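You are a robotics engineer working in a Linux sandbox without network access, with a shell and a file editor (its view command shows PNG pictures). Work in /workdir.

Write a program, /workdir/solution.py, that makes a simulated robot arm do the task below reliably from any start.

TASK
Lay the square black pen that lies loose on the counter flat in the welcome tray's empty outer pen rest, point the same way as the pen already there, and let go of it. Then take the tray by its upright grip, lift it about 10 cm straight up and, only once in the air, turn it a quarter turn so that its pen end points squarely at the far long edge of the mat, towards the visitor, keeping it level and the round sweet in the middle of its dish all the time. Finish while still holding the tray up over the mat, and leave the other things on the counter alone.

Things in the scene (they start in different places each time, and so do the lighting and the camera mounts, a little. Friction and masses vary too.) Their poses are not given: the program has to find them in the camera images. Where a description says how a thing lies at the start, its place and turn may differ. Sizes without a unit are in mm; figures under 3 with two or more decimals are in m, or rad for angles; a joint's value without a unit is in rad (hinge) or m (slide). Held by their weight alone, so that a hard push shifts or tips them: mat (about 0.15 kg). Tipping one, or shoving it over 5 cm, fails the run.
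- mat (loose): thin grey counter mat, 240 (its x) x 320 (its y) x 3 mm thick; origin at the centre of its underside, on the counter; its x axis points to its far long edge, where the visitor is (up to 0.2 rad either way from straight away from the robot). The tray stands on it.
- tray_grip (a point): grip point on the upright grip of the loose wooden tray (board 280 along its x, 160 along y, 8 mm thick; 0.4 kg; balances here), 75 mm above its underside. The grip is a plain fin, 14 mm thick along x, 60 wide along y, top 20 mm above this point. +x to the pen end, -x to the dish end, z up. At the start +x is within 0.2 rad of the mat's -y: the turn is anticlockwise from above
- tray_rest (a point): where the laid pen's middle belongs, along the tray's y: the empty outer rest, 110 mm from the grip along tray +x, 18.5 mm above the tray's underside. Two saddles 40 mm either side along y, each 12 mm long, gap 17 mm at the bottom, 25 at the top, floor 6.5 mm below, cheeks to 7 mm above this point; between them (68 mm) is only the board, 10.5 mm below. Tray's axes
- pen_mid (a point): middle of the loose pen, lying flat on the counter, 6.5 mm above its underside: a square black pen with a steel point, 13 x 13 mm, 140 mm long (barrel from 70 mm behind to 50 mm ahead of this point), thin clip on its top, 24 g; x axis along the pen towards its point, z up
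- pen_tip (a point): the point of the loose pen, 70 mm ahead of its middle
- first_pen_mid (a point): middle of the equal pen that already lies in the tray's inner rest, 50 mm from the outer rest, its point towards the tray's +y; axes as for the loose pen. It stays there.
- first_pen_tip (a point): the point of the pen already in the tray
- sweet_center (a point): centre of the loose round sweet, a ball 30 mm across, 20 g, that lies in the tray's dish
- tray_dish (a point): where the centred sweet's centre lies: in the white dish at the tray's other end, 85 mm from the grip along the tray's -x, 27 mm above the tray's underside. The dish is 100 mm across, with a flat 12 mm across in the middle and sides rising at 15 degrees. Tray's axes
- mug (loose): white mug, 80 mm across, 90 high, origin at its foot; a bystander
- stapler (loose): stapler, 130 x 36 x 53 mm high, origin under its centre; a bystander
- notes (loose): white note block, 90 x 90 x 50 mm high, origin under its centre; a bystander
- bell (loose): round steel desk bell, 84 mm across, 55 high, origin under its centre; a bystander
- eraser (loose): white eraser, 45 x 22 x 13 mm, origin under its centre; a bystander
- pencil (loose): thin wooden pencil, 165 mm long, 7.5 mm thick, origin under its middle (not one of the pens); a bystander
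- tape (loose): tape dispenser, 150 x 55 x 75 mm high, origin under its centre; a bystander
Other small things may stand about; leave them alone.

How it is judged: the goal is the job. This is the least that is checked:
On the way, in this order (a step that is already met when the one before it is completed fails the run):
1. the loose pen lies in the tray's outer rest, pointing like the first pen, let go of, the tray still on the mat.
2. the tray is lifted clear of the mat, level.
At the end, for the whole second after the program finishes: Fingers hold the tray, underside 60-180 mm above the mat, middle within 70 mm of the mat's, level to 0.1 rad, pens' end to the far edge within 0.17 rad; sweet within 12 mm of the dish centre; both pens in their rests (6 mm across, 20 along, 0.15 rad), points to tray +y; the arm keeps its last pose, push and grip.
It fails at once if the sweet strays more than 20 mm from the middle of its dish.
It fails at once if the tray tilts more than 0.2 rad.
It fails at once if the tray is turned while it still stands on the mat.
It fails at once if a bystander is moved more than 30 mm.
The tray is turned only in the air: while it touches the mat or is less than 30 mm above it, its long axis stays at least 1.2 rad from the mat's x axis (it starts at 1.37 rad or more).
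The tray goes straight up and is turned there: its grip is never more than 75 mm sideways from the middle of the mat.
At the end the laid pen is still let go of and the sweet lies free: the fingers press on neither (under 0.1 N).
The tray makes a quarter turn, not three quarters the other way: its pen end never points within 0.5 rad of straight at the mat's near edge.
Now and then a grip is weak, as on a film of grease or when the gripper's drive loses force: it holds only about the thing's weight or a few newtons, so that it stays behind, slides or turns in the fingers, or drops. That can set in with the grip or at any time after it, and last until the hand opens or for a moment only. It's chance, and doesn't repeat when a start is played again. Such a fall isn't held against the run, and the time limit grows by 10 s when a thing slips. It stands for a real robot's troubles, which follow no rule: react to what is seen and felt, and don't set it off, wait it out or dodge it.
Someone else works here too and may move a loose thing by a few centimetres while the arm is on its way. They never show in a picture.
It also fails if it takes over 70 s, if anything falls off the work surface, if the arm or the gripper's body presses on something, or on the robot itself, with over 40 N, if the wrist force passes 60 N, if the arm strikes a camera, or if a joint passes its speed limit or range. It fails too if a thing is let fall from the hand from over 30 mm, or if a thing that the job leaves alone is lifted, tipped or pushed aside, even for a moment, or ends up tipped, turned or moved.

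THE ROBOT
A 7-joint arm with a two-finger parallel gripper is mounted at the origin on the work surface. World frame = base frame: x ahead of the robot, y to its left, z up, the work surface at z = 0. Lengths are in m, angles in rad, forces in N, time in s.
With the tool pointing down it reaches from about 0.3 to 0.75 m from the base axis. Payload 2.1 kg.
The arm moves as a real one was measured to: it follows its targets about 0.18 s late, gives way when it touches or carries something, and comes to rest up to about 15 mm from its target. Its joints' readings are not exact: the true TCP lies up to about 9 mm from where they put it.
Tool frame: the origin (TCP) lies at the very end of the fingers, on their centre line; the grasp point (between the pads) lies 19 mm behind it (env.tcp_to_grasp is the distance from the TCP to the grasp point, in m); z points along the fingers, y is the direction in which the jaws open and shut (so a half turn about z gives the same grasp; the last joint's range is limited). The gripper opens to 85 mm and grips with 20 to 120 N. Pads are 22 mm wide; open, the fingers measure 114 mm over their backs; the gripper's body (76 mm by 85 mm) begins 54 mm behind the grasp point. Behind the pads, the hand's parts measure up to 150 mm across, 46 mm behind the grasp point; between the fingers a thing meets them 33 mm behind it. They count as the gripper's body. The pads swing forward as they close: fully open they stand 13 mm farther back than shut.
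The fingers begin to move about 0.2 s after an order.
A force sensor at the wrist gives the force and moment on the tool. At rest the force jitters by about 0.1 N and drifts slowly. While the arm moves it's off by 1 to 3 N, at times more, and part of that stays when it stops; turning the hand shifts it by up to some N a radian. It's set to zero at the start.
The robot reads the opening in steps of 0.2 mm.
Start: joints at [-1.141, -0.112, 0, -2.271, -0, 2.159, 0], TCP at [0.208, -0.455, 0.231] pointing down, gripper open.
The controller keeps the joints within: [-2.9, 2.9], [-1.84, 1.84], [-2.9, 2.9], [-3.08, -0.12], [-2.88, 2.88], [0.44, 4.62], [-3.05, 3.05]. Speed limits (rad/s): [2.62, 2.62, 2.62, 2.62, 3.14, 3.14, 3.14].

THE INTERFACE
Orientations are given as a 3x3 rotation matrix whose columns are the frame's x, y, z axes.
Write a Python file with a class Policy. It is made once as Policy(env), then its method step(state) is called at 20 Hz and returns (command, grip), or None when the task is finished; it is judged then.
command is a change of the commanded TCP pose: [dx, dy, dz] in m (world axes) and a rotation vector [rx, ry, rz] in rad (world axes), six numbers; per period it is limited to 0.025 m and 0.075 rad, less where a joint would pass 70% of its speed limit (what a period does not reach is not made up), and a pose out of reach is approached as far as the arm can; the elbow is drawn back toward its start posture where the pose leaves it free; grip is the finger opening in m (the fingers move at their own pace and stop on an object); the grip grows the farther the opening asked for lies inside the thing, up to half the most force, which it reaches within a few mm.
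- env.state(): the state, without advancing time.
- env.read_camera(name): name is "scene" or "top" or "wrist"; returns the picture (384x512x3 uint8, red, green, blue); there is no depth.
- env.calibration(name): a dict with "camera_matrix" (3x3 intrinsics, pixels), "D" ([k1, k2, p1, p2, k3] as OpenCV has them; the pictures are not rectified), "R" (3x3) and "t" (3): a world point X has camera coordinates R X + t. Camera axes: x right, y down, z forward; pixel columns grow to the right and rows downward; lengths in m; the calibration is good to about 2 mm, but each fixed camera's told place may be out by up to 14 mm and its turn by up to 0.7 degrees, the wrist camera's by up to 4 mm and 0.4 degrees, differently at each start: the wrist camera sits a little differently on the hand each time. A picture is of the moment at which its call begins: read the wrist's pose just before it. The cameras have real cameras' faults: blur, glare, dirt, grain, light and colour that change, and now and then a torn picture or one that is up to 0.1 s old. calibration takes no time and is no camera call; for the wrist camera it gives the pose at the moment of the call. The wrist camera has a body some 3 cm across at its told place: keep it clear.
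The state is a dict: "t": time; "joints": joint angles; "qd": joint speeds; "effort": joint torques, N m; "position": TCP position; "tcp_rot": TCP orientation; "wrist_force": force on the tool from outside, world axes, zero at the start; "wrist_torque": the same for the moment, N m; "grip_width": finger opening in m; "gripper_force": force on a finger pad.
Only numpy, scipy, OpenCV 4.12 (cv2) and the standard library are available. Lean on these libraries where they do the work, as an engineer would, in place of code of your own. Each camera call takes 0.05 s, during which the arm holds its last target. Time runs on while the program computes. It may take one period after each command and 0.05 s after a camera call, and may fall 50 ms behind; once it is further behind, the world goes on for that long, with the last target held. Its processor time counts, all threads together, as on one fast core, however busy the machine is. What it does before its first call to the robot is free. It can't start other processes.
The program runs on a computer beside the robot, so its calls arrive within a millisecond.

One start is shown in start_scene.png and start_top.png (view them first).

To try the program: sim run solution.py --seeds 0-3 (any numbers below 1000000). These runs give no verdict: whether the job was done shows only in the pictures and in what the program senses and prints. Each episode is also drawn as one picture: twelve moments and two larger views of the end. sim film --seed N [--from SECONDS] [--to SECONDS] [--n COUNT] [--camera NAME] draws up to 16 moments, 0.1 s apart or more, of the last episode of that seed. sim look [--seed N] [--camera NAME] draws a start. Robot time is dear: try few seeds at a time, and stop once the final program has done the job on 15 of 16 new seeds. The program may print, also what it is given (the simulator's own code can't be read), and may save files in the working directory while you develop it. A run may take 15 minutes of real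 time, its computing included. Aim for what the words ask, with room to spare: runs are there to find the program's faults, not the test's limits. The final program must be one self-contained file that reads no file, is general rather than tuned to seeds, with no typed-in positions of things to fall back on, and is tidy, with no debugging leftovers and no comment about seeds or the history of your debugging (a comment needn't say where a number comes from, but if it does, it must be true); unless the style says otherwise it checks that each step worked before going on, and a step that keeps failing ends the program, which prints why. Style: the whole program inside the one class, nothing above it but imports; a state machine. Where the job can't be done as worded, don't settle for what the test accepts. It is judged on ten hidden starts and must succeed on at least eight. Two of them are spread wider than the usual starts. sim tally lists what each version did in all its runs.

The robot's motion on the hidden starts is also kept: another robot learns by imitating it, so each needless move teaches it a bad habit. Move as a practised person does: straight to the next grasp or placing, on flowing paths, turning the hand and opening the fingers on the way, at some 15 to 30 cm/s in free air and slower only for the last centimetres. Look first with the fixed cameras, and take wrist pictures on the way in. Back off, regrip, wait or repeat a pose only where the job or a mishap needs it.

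View /workdir/start_scene.png

View /workdir/start_top.png

```bash
cd /workdir; ls -la; sim --help; sim run --help; sim look --help; sim film --help; nproc; python3 -c "import cv2,scipy;print(cv2.__version__,scipy.__version__)"
```

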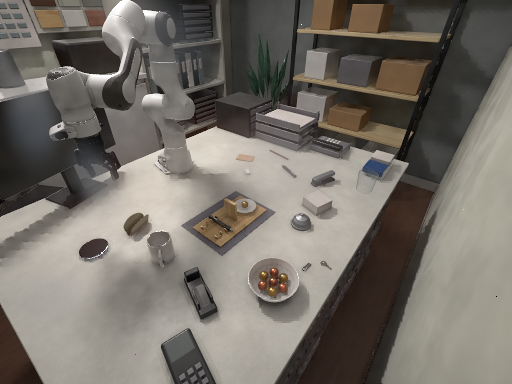

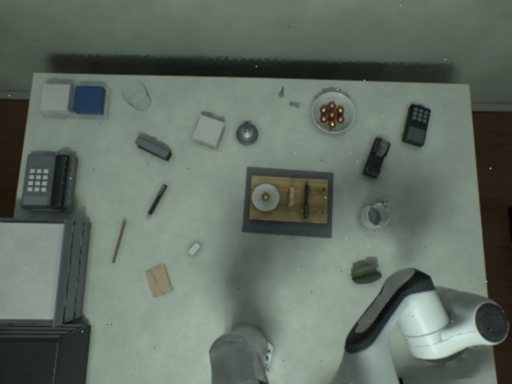

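```text
total 436
drwxr-xr-x  3 agent agent   4096 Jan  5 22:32 .
drwxr-xr-x 23 root  root    4096 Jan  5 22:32 ..
drwxr-xr-x  2 agent agent   4096 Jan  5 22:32 pics
-rw-r--r--  1 agent agent 238630 Jan  1  1970 start_scene.png
-rw-r--r--  1 agent agent 191458 Jan  1  1970 start_top.png
usage: sim [-h] {run,look,film,tally} ...

positional arguments:
  {run,look,film,tally}

options:
  -h, --help            show this help message and exit
usage: sim run [-h] [--seeds SEEDS] [--film] program

positional arguments:
  program

options:
  -h, --help     show this help message and exit
  --seeds SEEDS
  --film
usage: sim look [-h] [--seed SEED] [--camera CAMERA]

options:
  -h, --help       show this help message and exit
  --seed SEED
  --camera CAMERA
usage: sim film [-h] [--seed SEED] [--from START] [--to STOP] [--n N]
                [--camera CAMERA]

options:
  -h, --help       show this help message and exit
  --seed SEED
  --from START
  --to STOP
  --n N
  --camera CAMERA
4
4.12.0 1.16.1
```

```bash
cd /workdir; mkdir -p d; cat > grab.py <<'E'
import numpy as np, cv2, pickle, time, os
class Policy:
    def __init__(s, env):
        s.env=env
    def step(s, st):
        e=s.env
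        D={'st':st}
        for c in ('scene','top','wrist'):
            D[c]=([e.read_camera(c) for _ in range(3)], e.calibration(c))
        n=len([f for f in os.listdir('d') if f.startswith('start')])
        pickle.dump(D,open('d/start%d.pkl'%int(time.time()*1000),'wb'))
        if n==0:
            print(st, e.tcp_to_grasp, [x for x in dir(e) if x[0]!='_'])
            for c in ('scene','top','wrist'): print(c,D[c][1])
        print(D['top'][1]['t'])
        return None
E
time sim run grab.py --seeds 0-5; ls d pics; sim tally
```

```text
seed 0: ran (1.75 s)
  peaks (forces smoothed over 0.04 s; joint_speed as a share of its limit): {'wrist_N': 0.13, 'joint_speed': 0.0}
  printed:
    [-0.02294414  0.55731422  1.10881817]
seed 1: ran (1.75 s)
  peaks (forces smoothed over 0.04 s; joint_speed as a share of its limit): {'wrist_N': 0.13, 'joint_speed': 0.0}
  printed:
    [0.00506652 0.54071151 1.1255002 ]
seed 2: ran (1.75 s)
  peaks (forces smoothed over 0.04 s; joint_speed as a share of its limit): {'wrist_N': 0.13, 'joint_speed': 0.0}
  printed:
    [0.0248706  0.56101258 1.13718554]
seed 3: ran (1.75 s)
  peaks (forces smoothed over 0.04 s; joint_speed as a share of its limit): {'wrist_N': 0.13, 'joint_speed': 0.0}
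  printed:
    {'t': 0.0, 'joints': array([-1.14098166e+00, -1.12838526e-01,  1.35230490e-05, -2.27008482e+00,
            5.35225925e-05,  2.15906232e+00,  1.86575008e-05]), 'qd': array([ 3.19335341e-04,  2.01400351e-03, -4.05779762e-04, -2.01150210e-03,
           -5.18947396e-05, -1.95216517e-03,  8.51528887e-04]), 'effort': array([ 5.96658634e-04, -2.64016212e+01, -1.31766739e-01,  2.25667147e+01,
            6.74400824e-01,  2.37229760e+00,  2.63959634e-01]), 'position': array([ 0.20853147, -0.45487538,  0.23224668]), 'tcp_rot': array([[ 4.16669908e-01, -9.09057509e-01,  7.95852011e-04],
           [-9.09056043e-01, -4.16670665e-01, -1.63290734e-03],
           [ 1.81601487e-03, -4.30907287e-05, -9.99998350e-01]]), 'wrist_force': array([0., 0., 0.]), 'wrist_torque': array([-0.00136727, -0.00190075, -0.00290658]), 'gripper_force': 0.0, 'grip_width': 0.08532000000000001} 0.0187 ['IKError', 'calibration', 'read_camera', 'state', 'tcp_to_grasp']
    scene {'camera_matrix': array([[263.04,   0.  , 255.5 ],
           [  0.  , 263.04, 191.5 ],
           [  0.  ,   0.  ,   1.  ]]), 'D': array([-0.0076,  0.0103,  0.    ,  0.    ,  0.    ]), 'R': array([[ 0.80240608,  0.59676084, -0.00457975],
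           [ 0.36380629, -0.49522925, -0.78891886],
           [-0.47306391,  0.63136715, -0.61448031]]), 't': array([-0.41428914, -0.17496686,  1.45125531])}
    top {'camera_matrix': array([[340.704,   0.   , 255.5  ],
           [  0.   , 340.704, 191.5  ],
           [  0.   ,   0.   ,   1.   ]]), 'D': array([-0.05,  0.06,  0.  ,  0.  ,  0.  ]), 'R': array([[ 0.02338829, -0.9997248 , -0.00182244],
           [-0.9849018 , -0.02272867, -0.17161539],
           [ 0.17152674,  0.00580872, -0.98516234]]), 't': array([-0.03178901,  0.53418996,  1.15060245])}
    wrist {'camera_matrix': array([[392.672,   0.   , 253.036],
           [  0.   , 392.672, 173.66 ],
           [  0.   ,   0.   ,   1.   ]]), 'D': array([0., 0., 0., 0., 0.]), 'R': array([[ 9.08947977e-01,  4.16908777e-01, -8.03862543e-04],
           [ 3.99032071e-01, -8.69411227e-01,  2.91371796e-01],
           [ 1.20776572e-01, -2.65162572e-01, -9.56609549e-01]]), 't': array([-0.01868262, -0.51527639,  0.23426326])}
    [-0.03178901  0.53418996  1.15060245]
seed 4: ran (1.75 s)
  peaks (forces smoothed over 0.04 s; joint_speed as a share of its limit): {'wrist_N': 0.13, 'joint_speed': 0.0}
  printed:
    [-0.06305387  0.54369553  1.12116776]
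seed 5: ran (1.75 s)
  peaks (forces smoothed over 0.04 s; joint_speed as a share of its limit): {'wrist_N': 0.13, 'joint_speed': 0.0}
  printed:
    [-0.02753379  0.54221553  1.11638721]
6 run
d:
start1799188364163.pkl
start1799188364165.pkl
start1799188364432.pkl
start1799188364541.pkl
start1799188368625.pkl
start1799188368654.pkl

pics:
version 1, grab.py: 6 runs, on seeds 0-5; peak wrist force 0 N, highest fall 0 mm, largest shift of a thing to be left alone 0 mm
The program as it stands hasn't run.

real	0m10.362s
user	0m0.019s
sys	0m0.005s
```

```bash
cd /workdir; cat > v.py <<'E'
import pickle,glob,cv2,numpy as np
F=sorted(glob.glob('d/start*.pkl'))
Ds=[pickle.load(open(f,'rb')) for f in F]
for c in ('top','scene'):
    ims=[cv2.resize(D[c][0][0][...,::-1],None,fx=1.9,fy=1.9,interpolation=cv2.INTER_CUBIC) for D in Ds]
    cv2.imwrite(f'd/{c}.png',np.vstack([np.hstack(ims[i:i+2]) for i in (0,2,4)]))
cv2.imwrite('d/wrist.png',np.hstack([D['wrist'][0][0][...,::-1] for D in Ds[:3]]))
np.set_printoptions(precision=4,suppress=True)
for D in Ds:
    st=D['st']
    for c in ('top','scene'):
        k=D[c][1]; print(c,-k['R'].T@k['t'],k['camera_matrix'][0,0],k['D'])
    k=D['wrist'][1]
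    print(st['tcp_rot'].T@(-k['R'].T@k['t']-st['position']),k['camera_matrix'][:2].ravel()); 
print(st['tcp_rot'].T@k['R'].T)
E
python3 v.py
```

View /workdir/d/top.png

View /workdir/d/scene.png

View /workdir/d/wrist.png

```text
top [ 0.3295 -0.0263  1.2251] 340.704 [-0.05  0.06  0.    0.    0.  ]
scene [ 1.0826 -0.7557  0.7518] 263.04 [-0.0076  0.0103  0.      0.      0.    ]
[-0.0755 -0.0191 -0.1421] [392.672   0.    253.036   0.    392.672 173.66 ]
top [ 0.3264 -0.0367  1.197 ] 340.704 [-0.05  0.06  0.    0.    0.  ]
scene [ 1.064  -0.7547  0.7721] 263.04 [-0.0076  0.0103  0.      0.      0.    ]
[-0.0755 -0.0191 -0.1421] [392.672   0.    253.036   0.    392.672 173.66 ]
top [ 0.3164 -0.0108  1.2281] 340.704 [-0.05  0.06  0.    0.    0.  ]
scene [ 1.0802 -0.7407  0.7491] 263.04 [-0.0076  0.0103  0.      0.      0.    ]
[-0.0755 -0.019  -0.1421] [392.672   0.    253.036   0.    392.672 173.66 ]
top [ 0.2981 -0.0235  1.2123] 340.704 [-0.05  0.06  0.    0.    0.  ]
scene [ 1.0707 -0.776   0.7277] 263.04 [-0.0076  0.0103  0.      0.      0.    ]
[-0.0755 -0.0191 -0.1421] [392.672   0.    253.036   0.    392.672 173.66 ]
top [ 0.314  -0.0148  1.2009] 340.704 [-0.05  0.06  0.    0.    0.  ]
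scene [ 1.0743 -0.7625  0.7562] 263.04 [-0.0076  0.0103  0.      0.      0.    ]
[-0.0755 -0.0191 -0.1421] [392.672   0.    253.036   0.    392.672 173.66 ]
top [ 0.3023 -0.037   1.2099] 340.704 [-0.05  0.06  0.    0.    0.  ]
scene [ 1.0784 -0.7331  0.7588] 263.04 [-0.0076  0.0103  0.      0.      0.    ]
[-0.0755 -0.0191 -0.1421] [392.672   0.    253.036   0.    392.672 173.66 ]
[[-0.0002  0.9571  0.2896]
 [-1.     -0.0004  0.0007]
 [ 0.0008 -0.2896  0.9571]]
```

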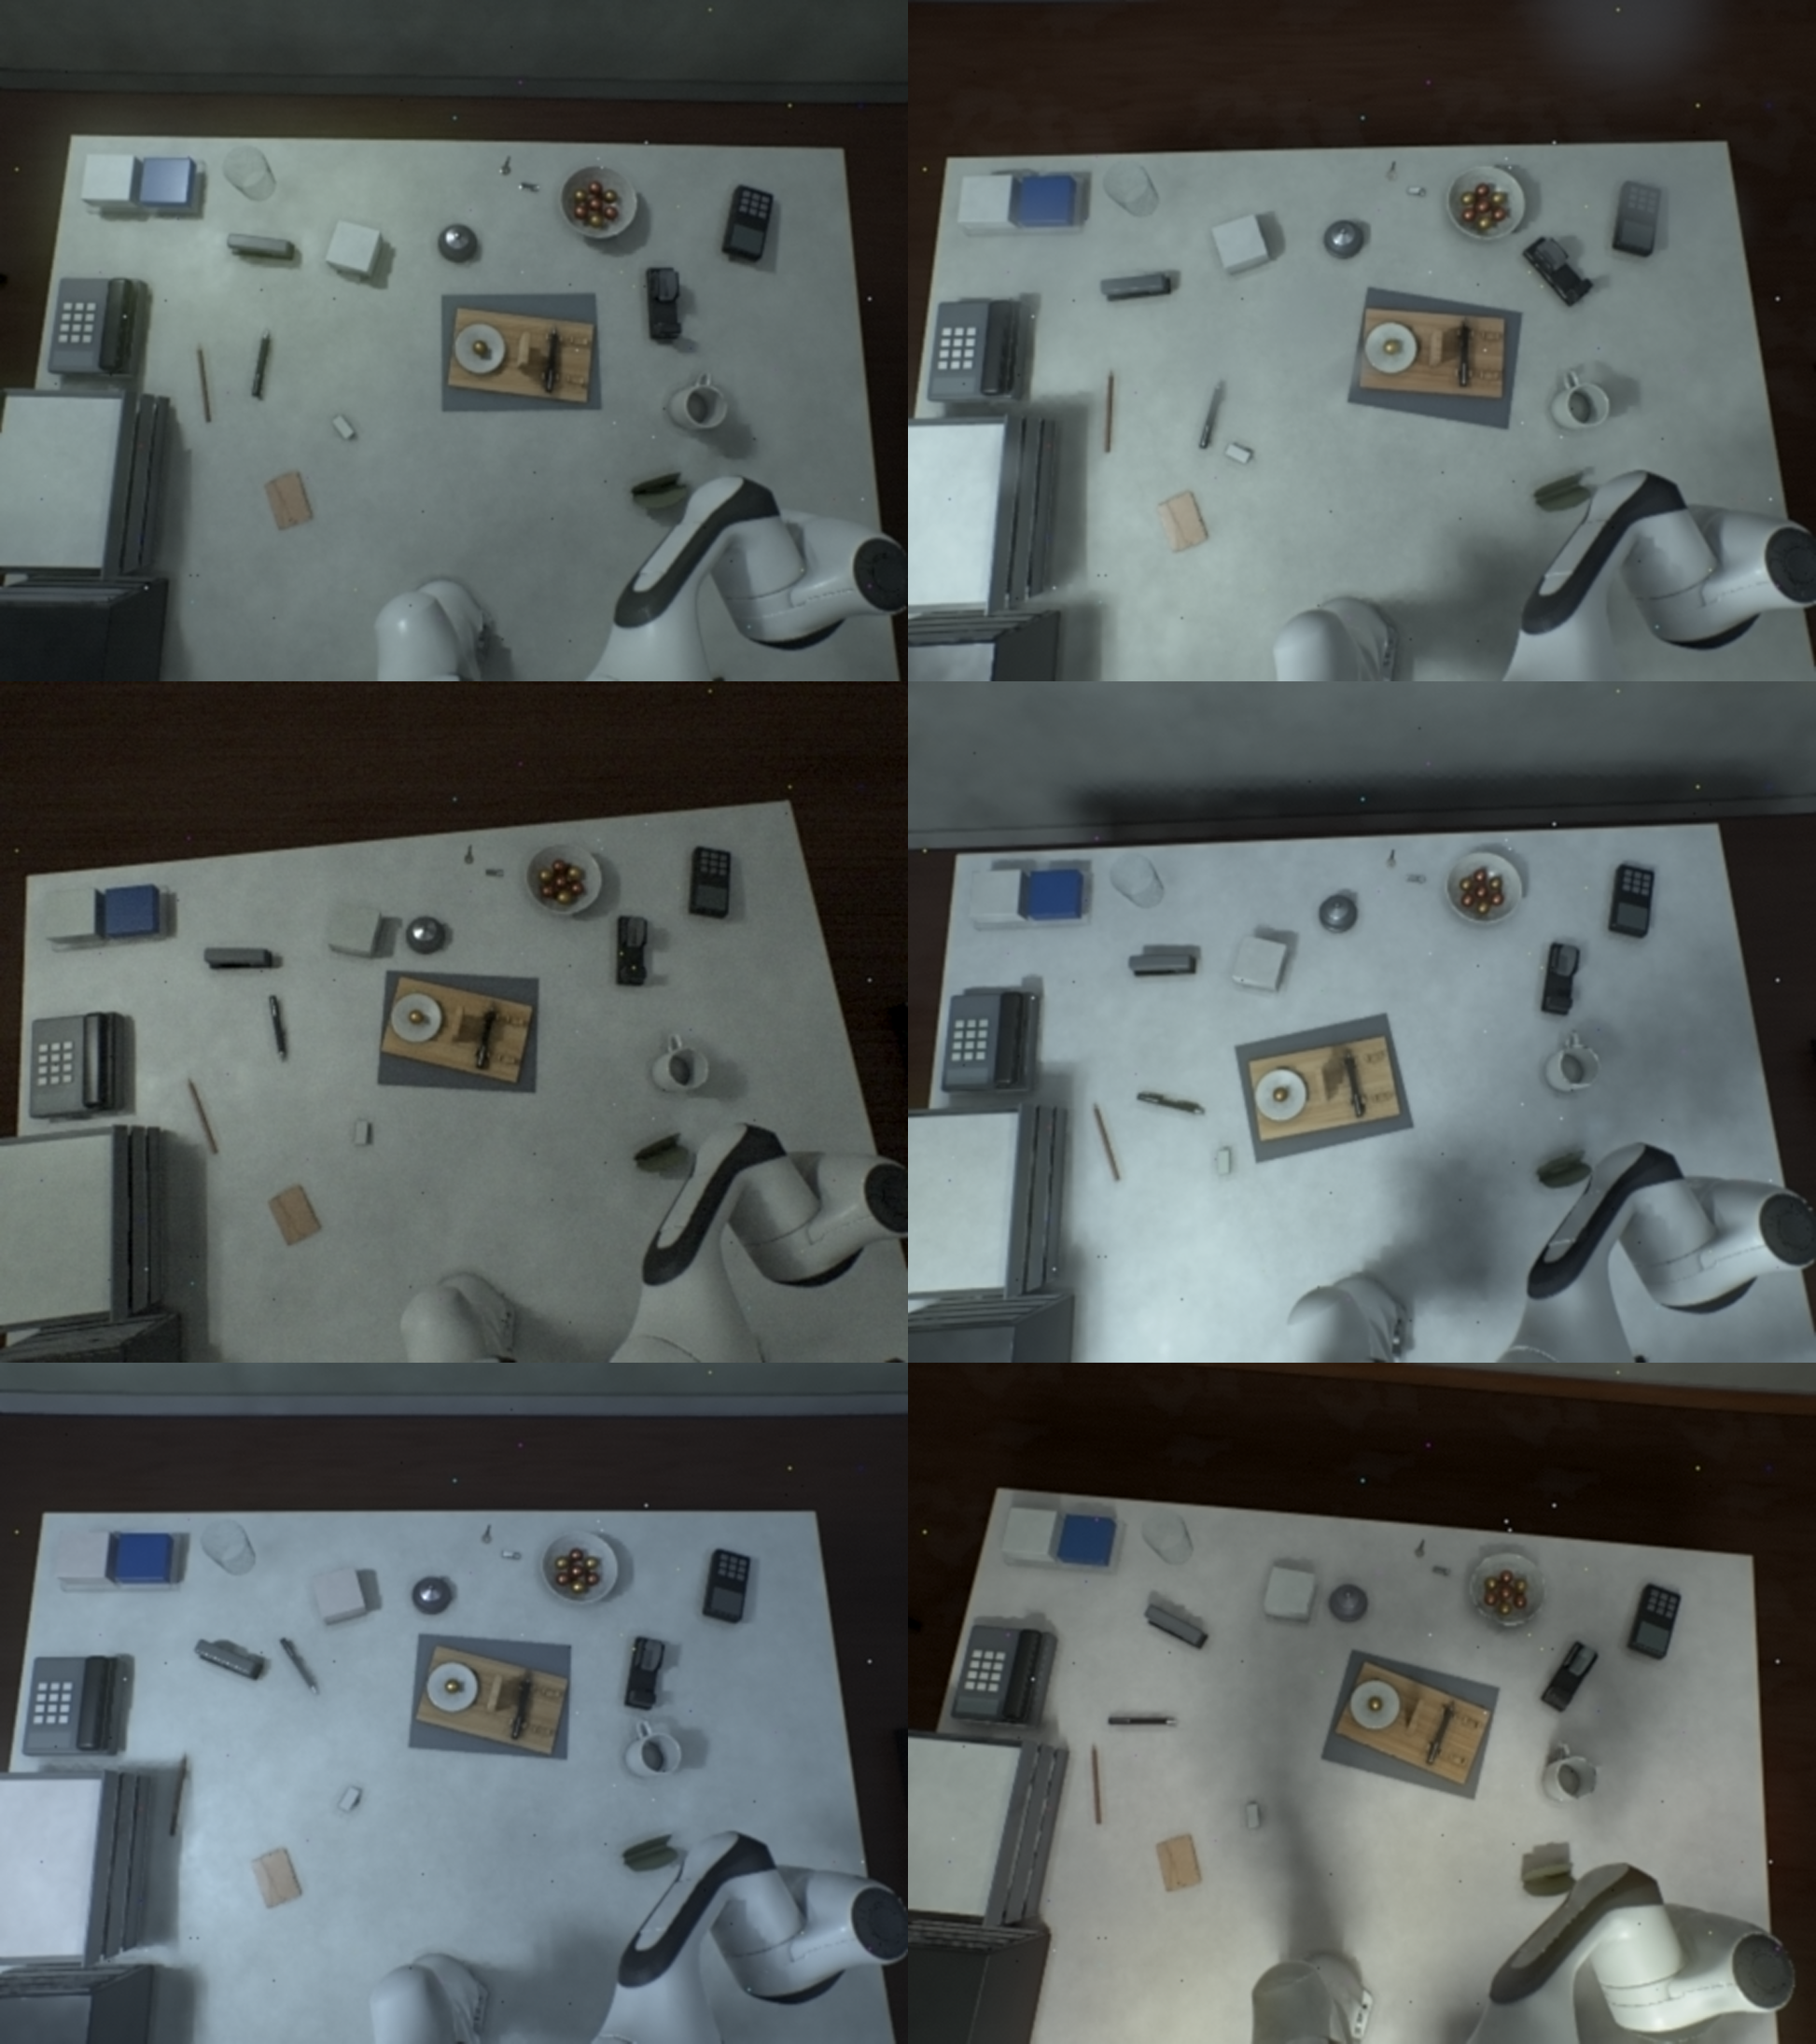

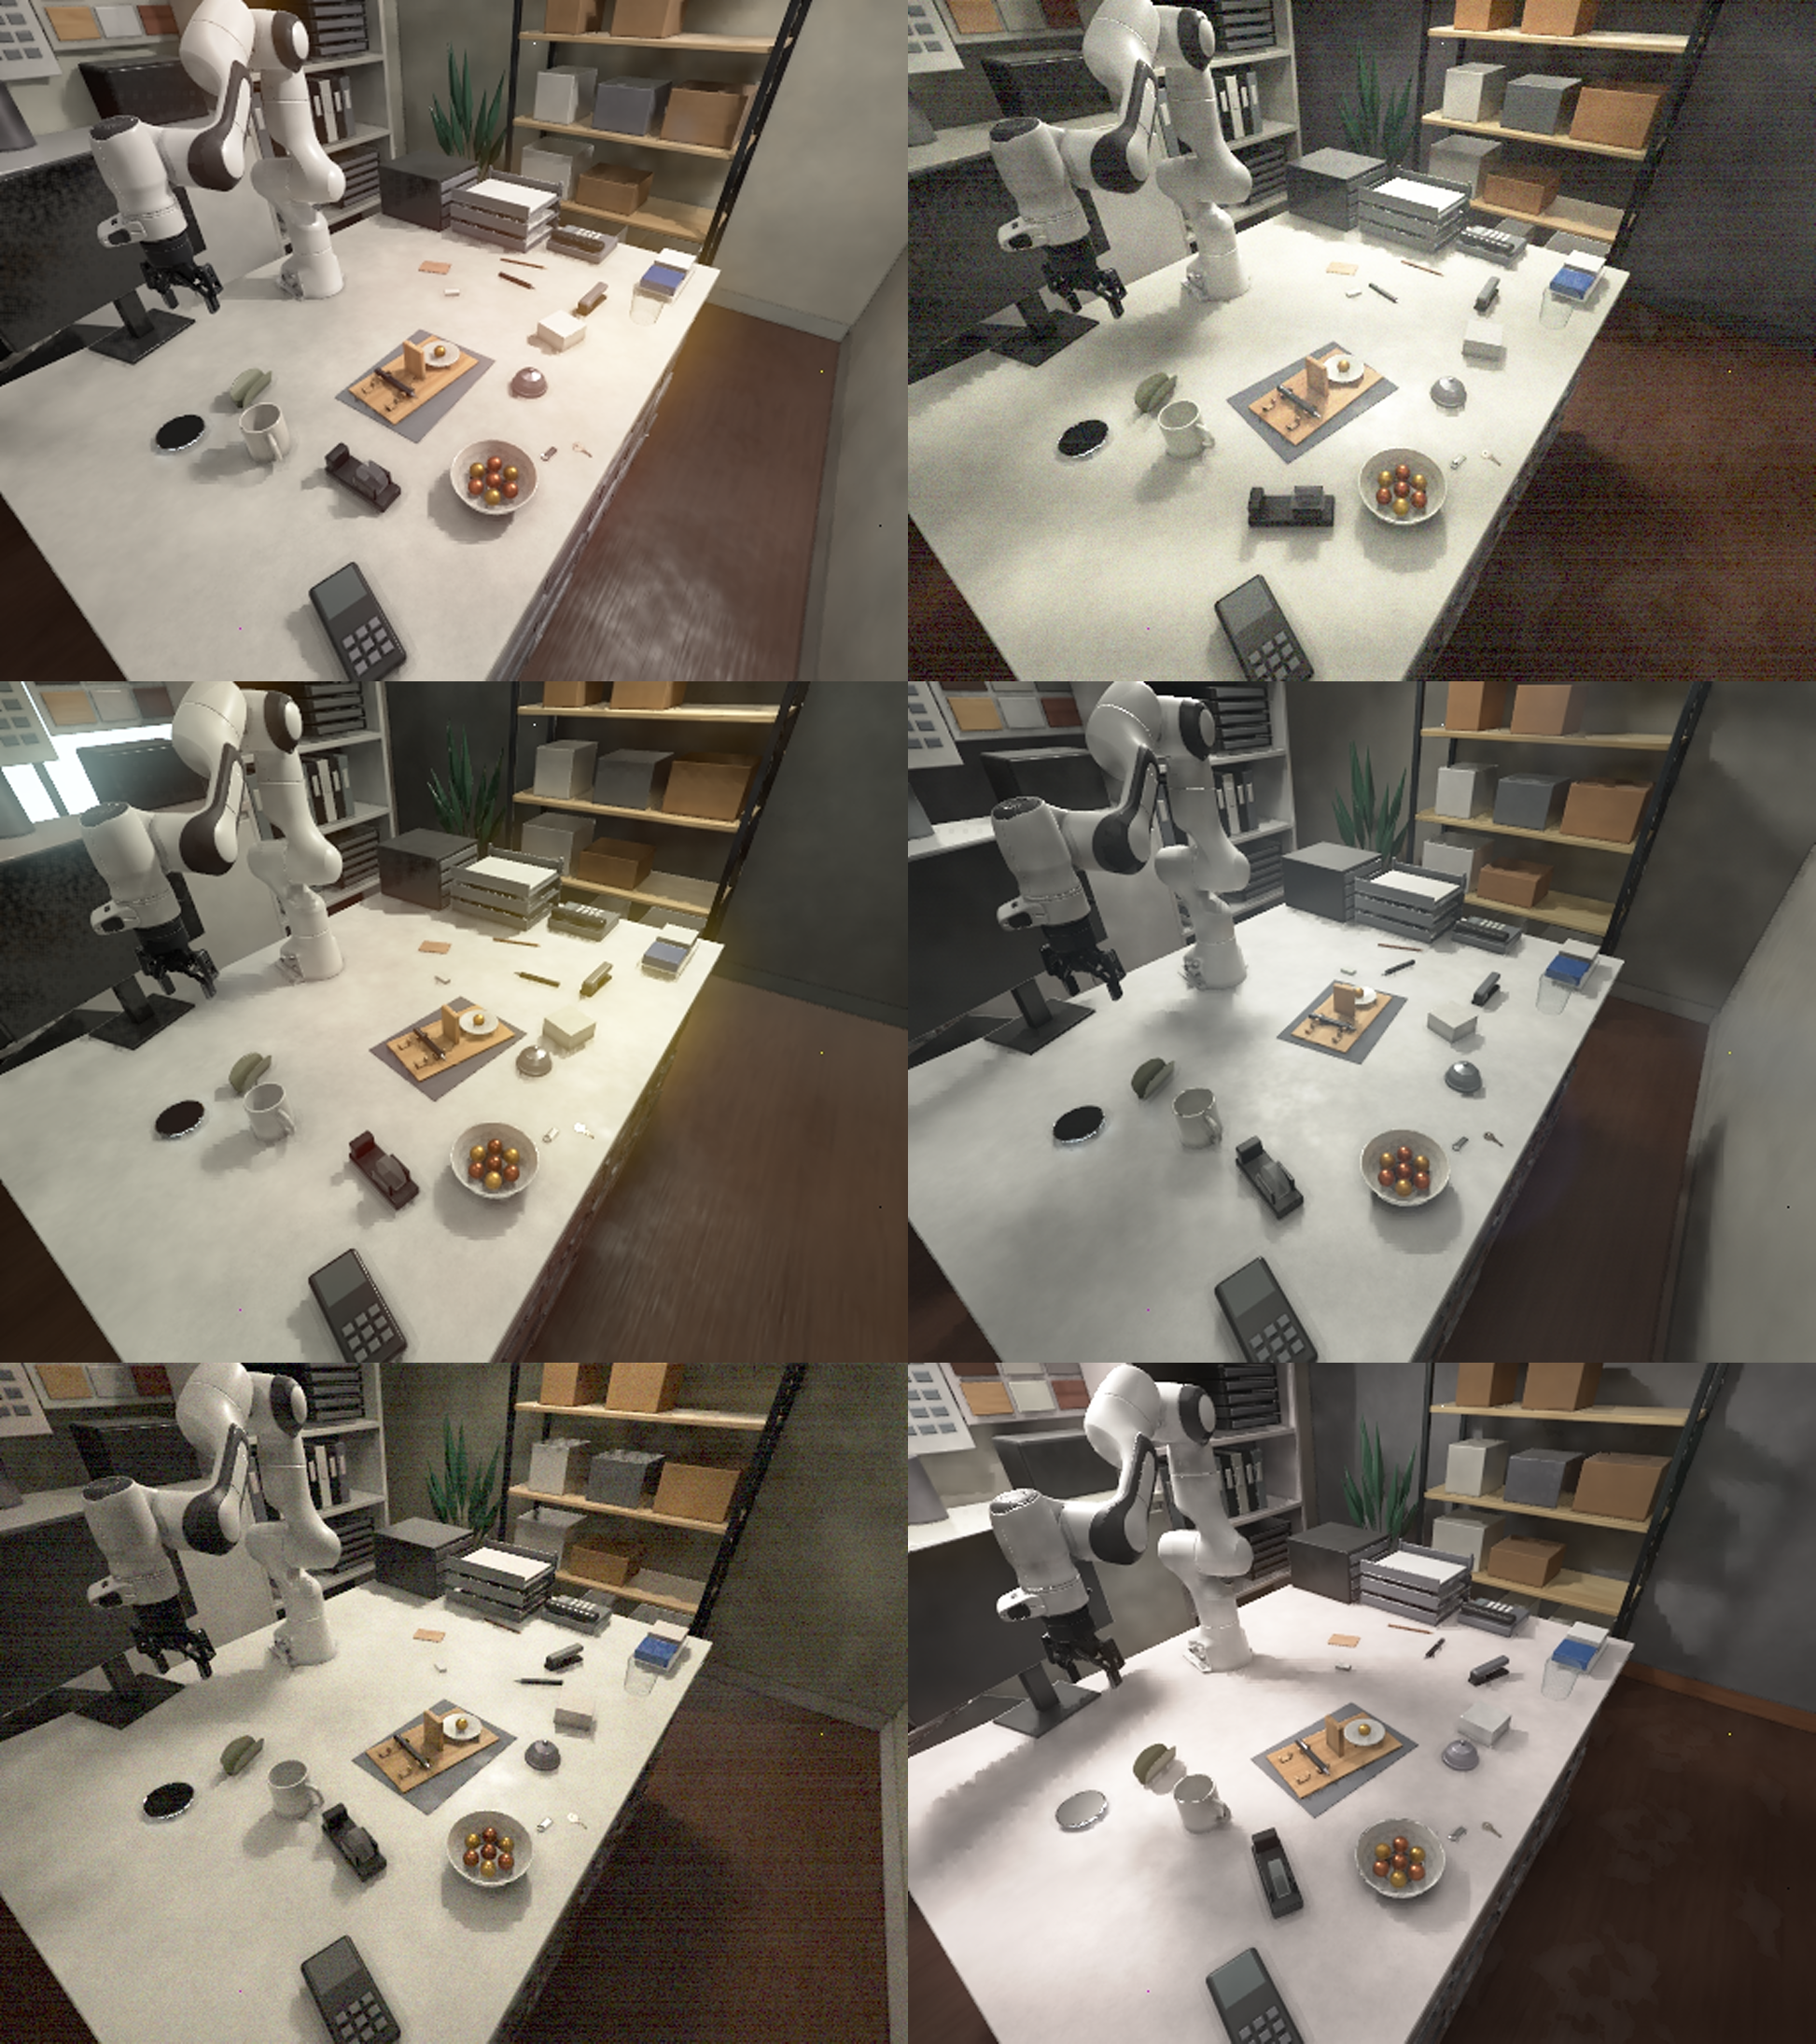

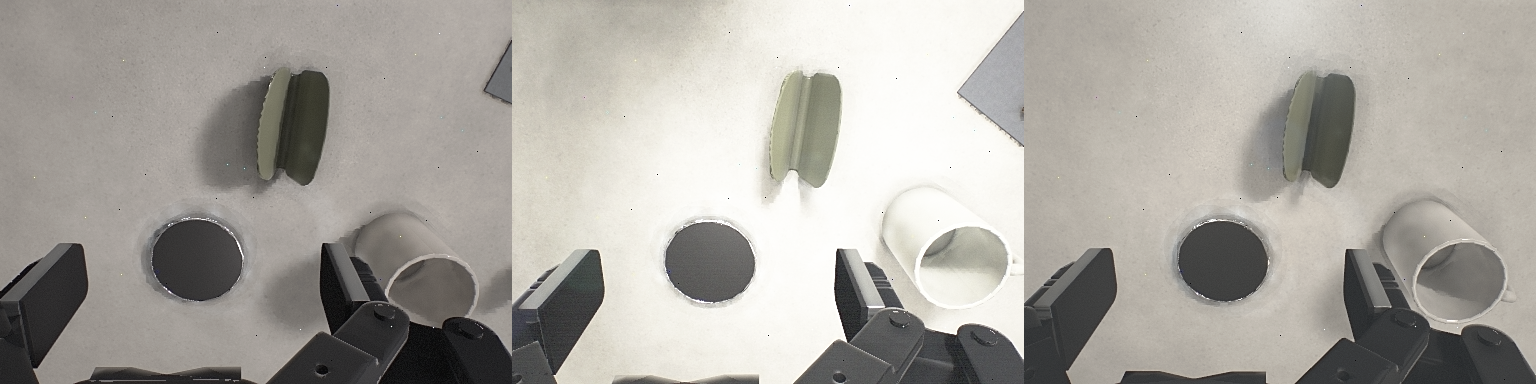

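```bash
cd /workdir; sed -i 's/range(3)/range(2)/' grab.py; sim run grab.py --seeds 6-17 | grep -c ran; cat > v2.py <<'E'
import pickle,glob,cv2,numpy as np
F=sorted(glob.glob('d/start*.pkl'))
Ds=[pickle.load(open(f,'rb')) for f in F]
def proj(k,X):
    return cv2.projectPoints(X.reshape(-1,3),cv2.Rodrigues(k['R'])[0],k['t'],k['camera_matrix'],k['D'])[0].reshape(X.shape[:-1]+(2,)).astype('f')
x,y=np.meshgrid(np.arange(.8,.2,-.002),np.arange(.65,-.35,-.002),indexing='ij')
X=np.stack([x,y,0*x+.01],-1)
ims=[cv2.remap(D['top'][0][0][...,::-1],proj(D['top'][1],X),None,cv2.INTER_CUBIC) for D in Ds]
cv2.imwrite('d/top.png',np.vstack([np.hstack(ims[i:i+3]) for i in range(0,18,3)]))
ims=[D['wrist'][0][0][220:,:,::-1] for D in Ds]
cv2.imwrite('d/wrist.png',np.vstack([np.hstack(ims[i:i+3]) for i in range(0,18,3)]))
E
python3 v2.py
```

View /workdir/d/top.png

View /workdir/d/wrist.png

```text
12
```

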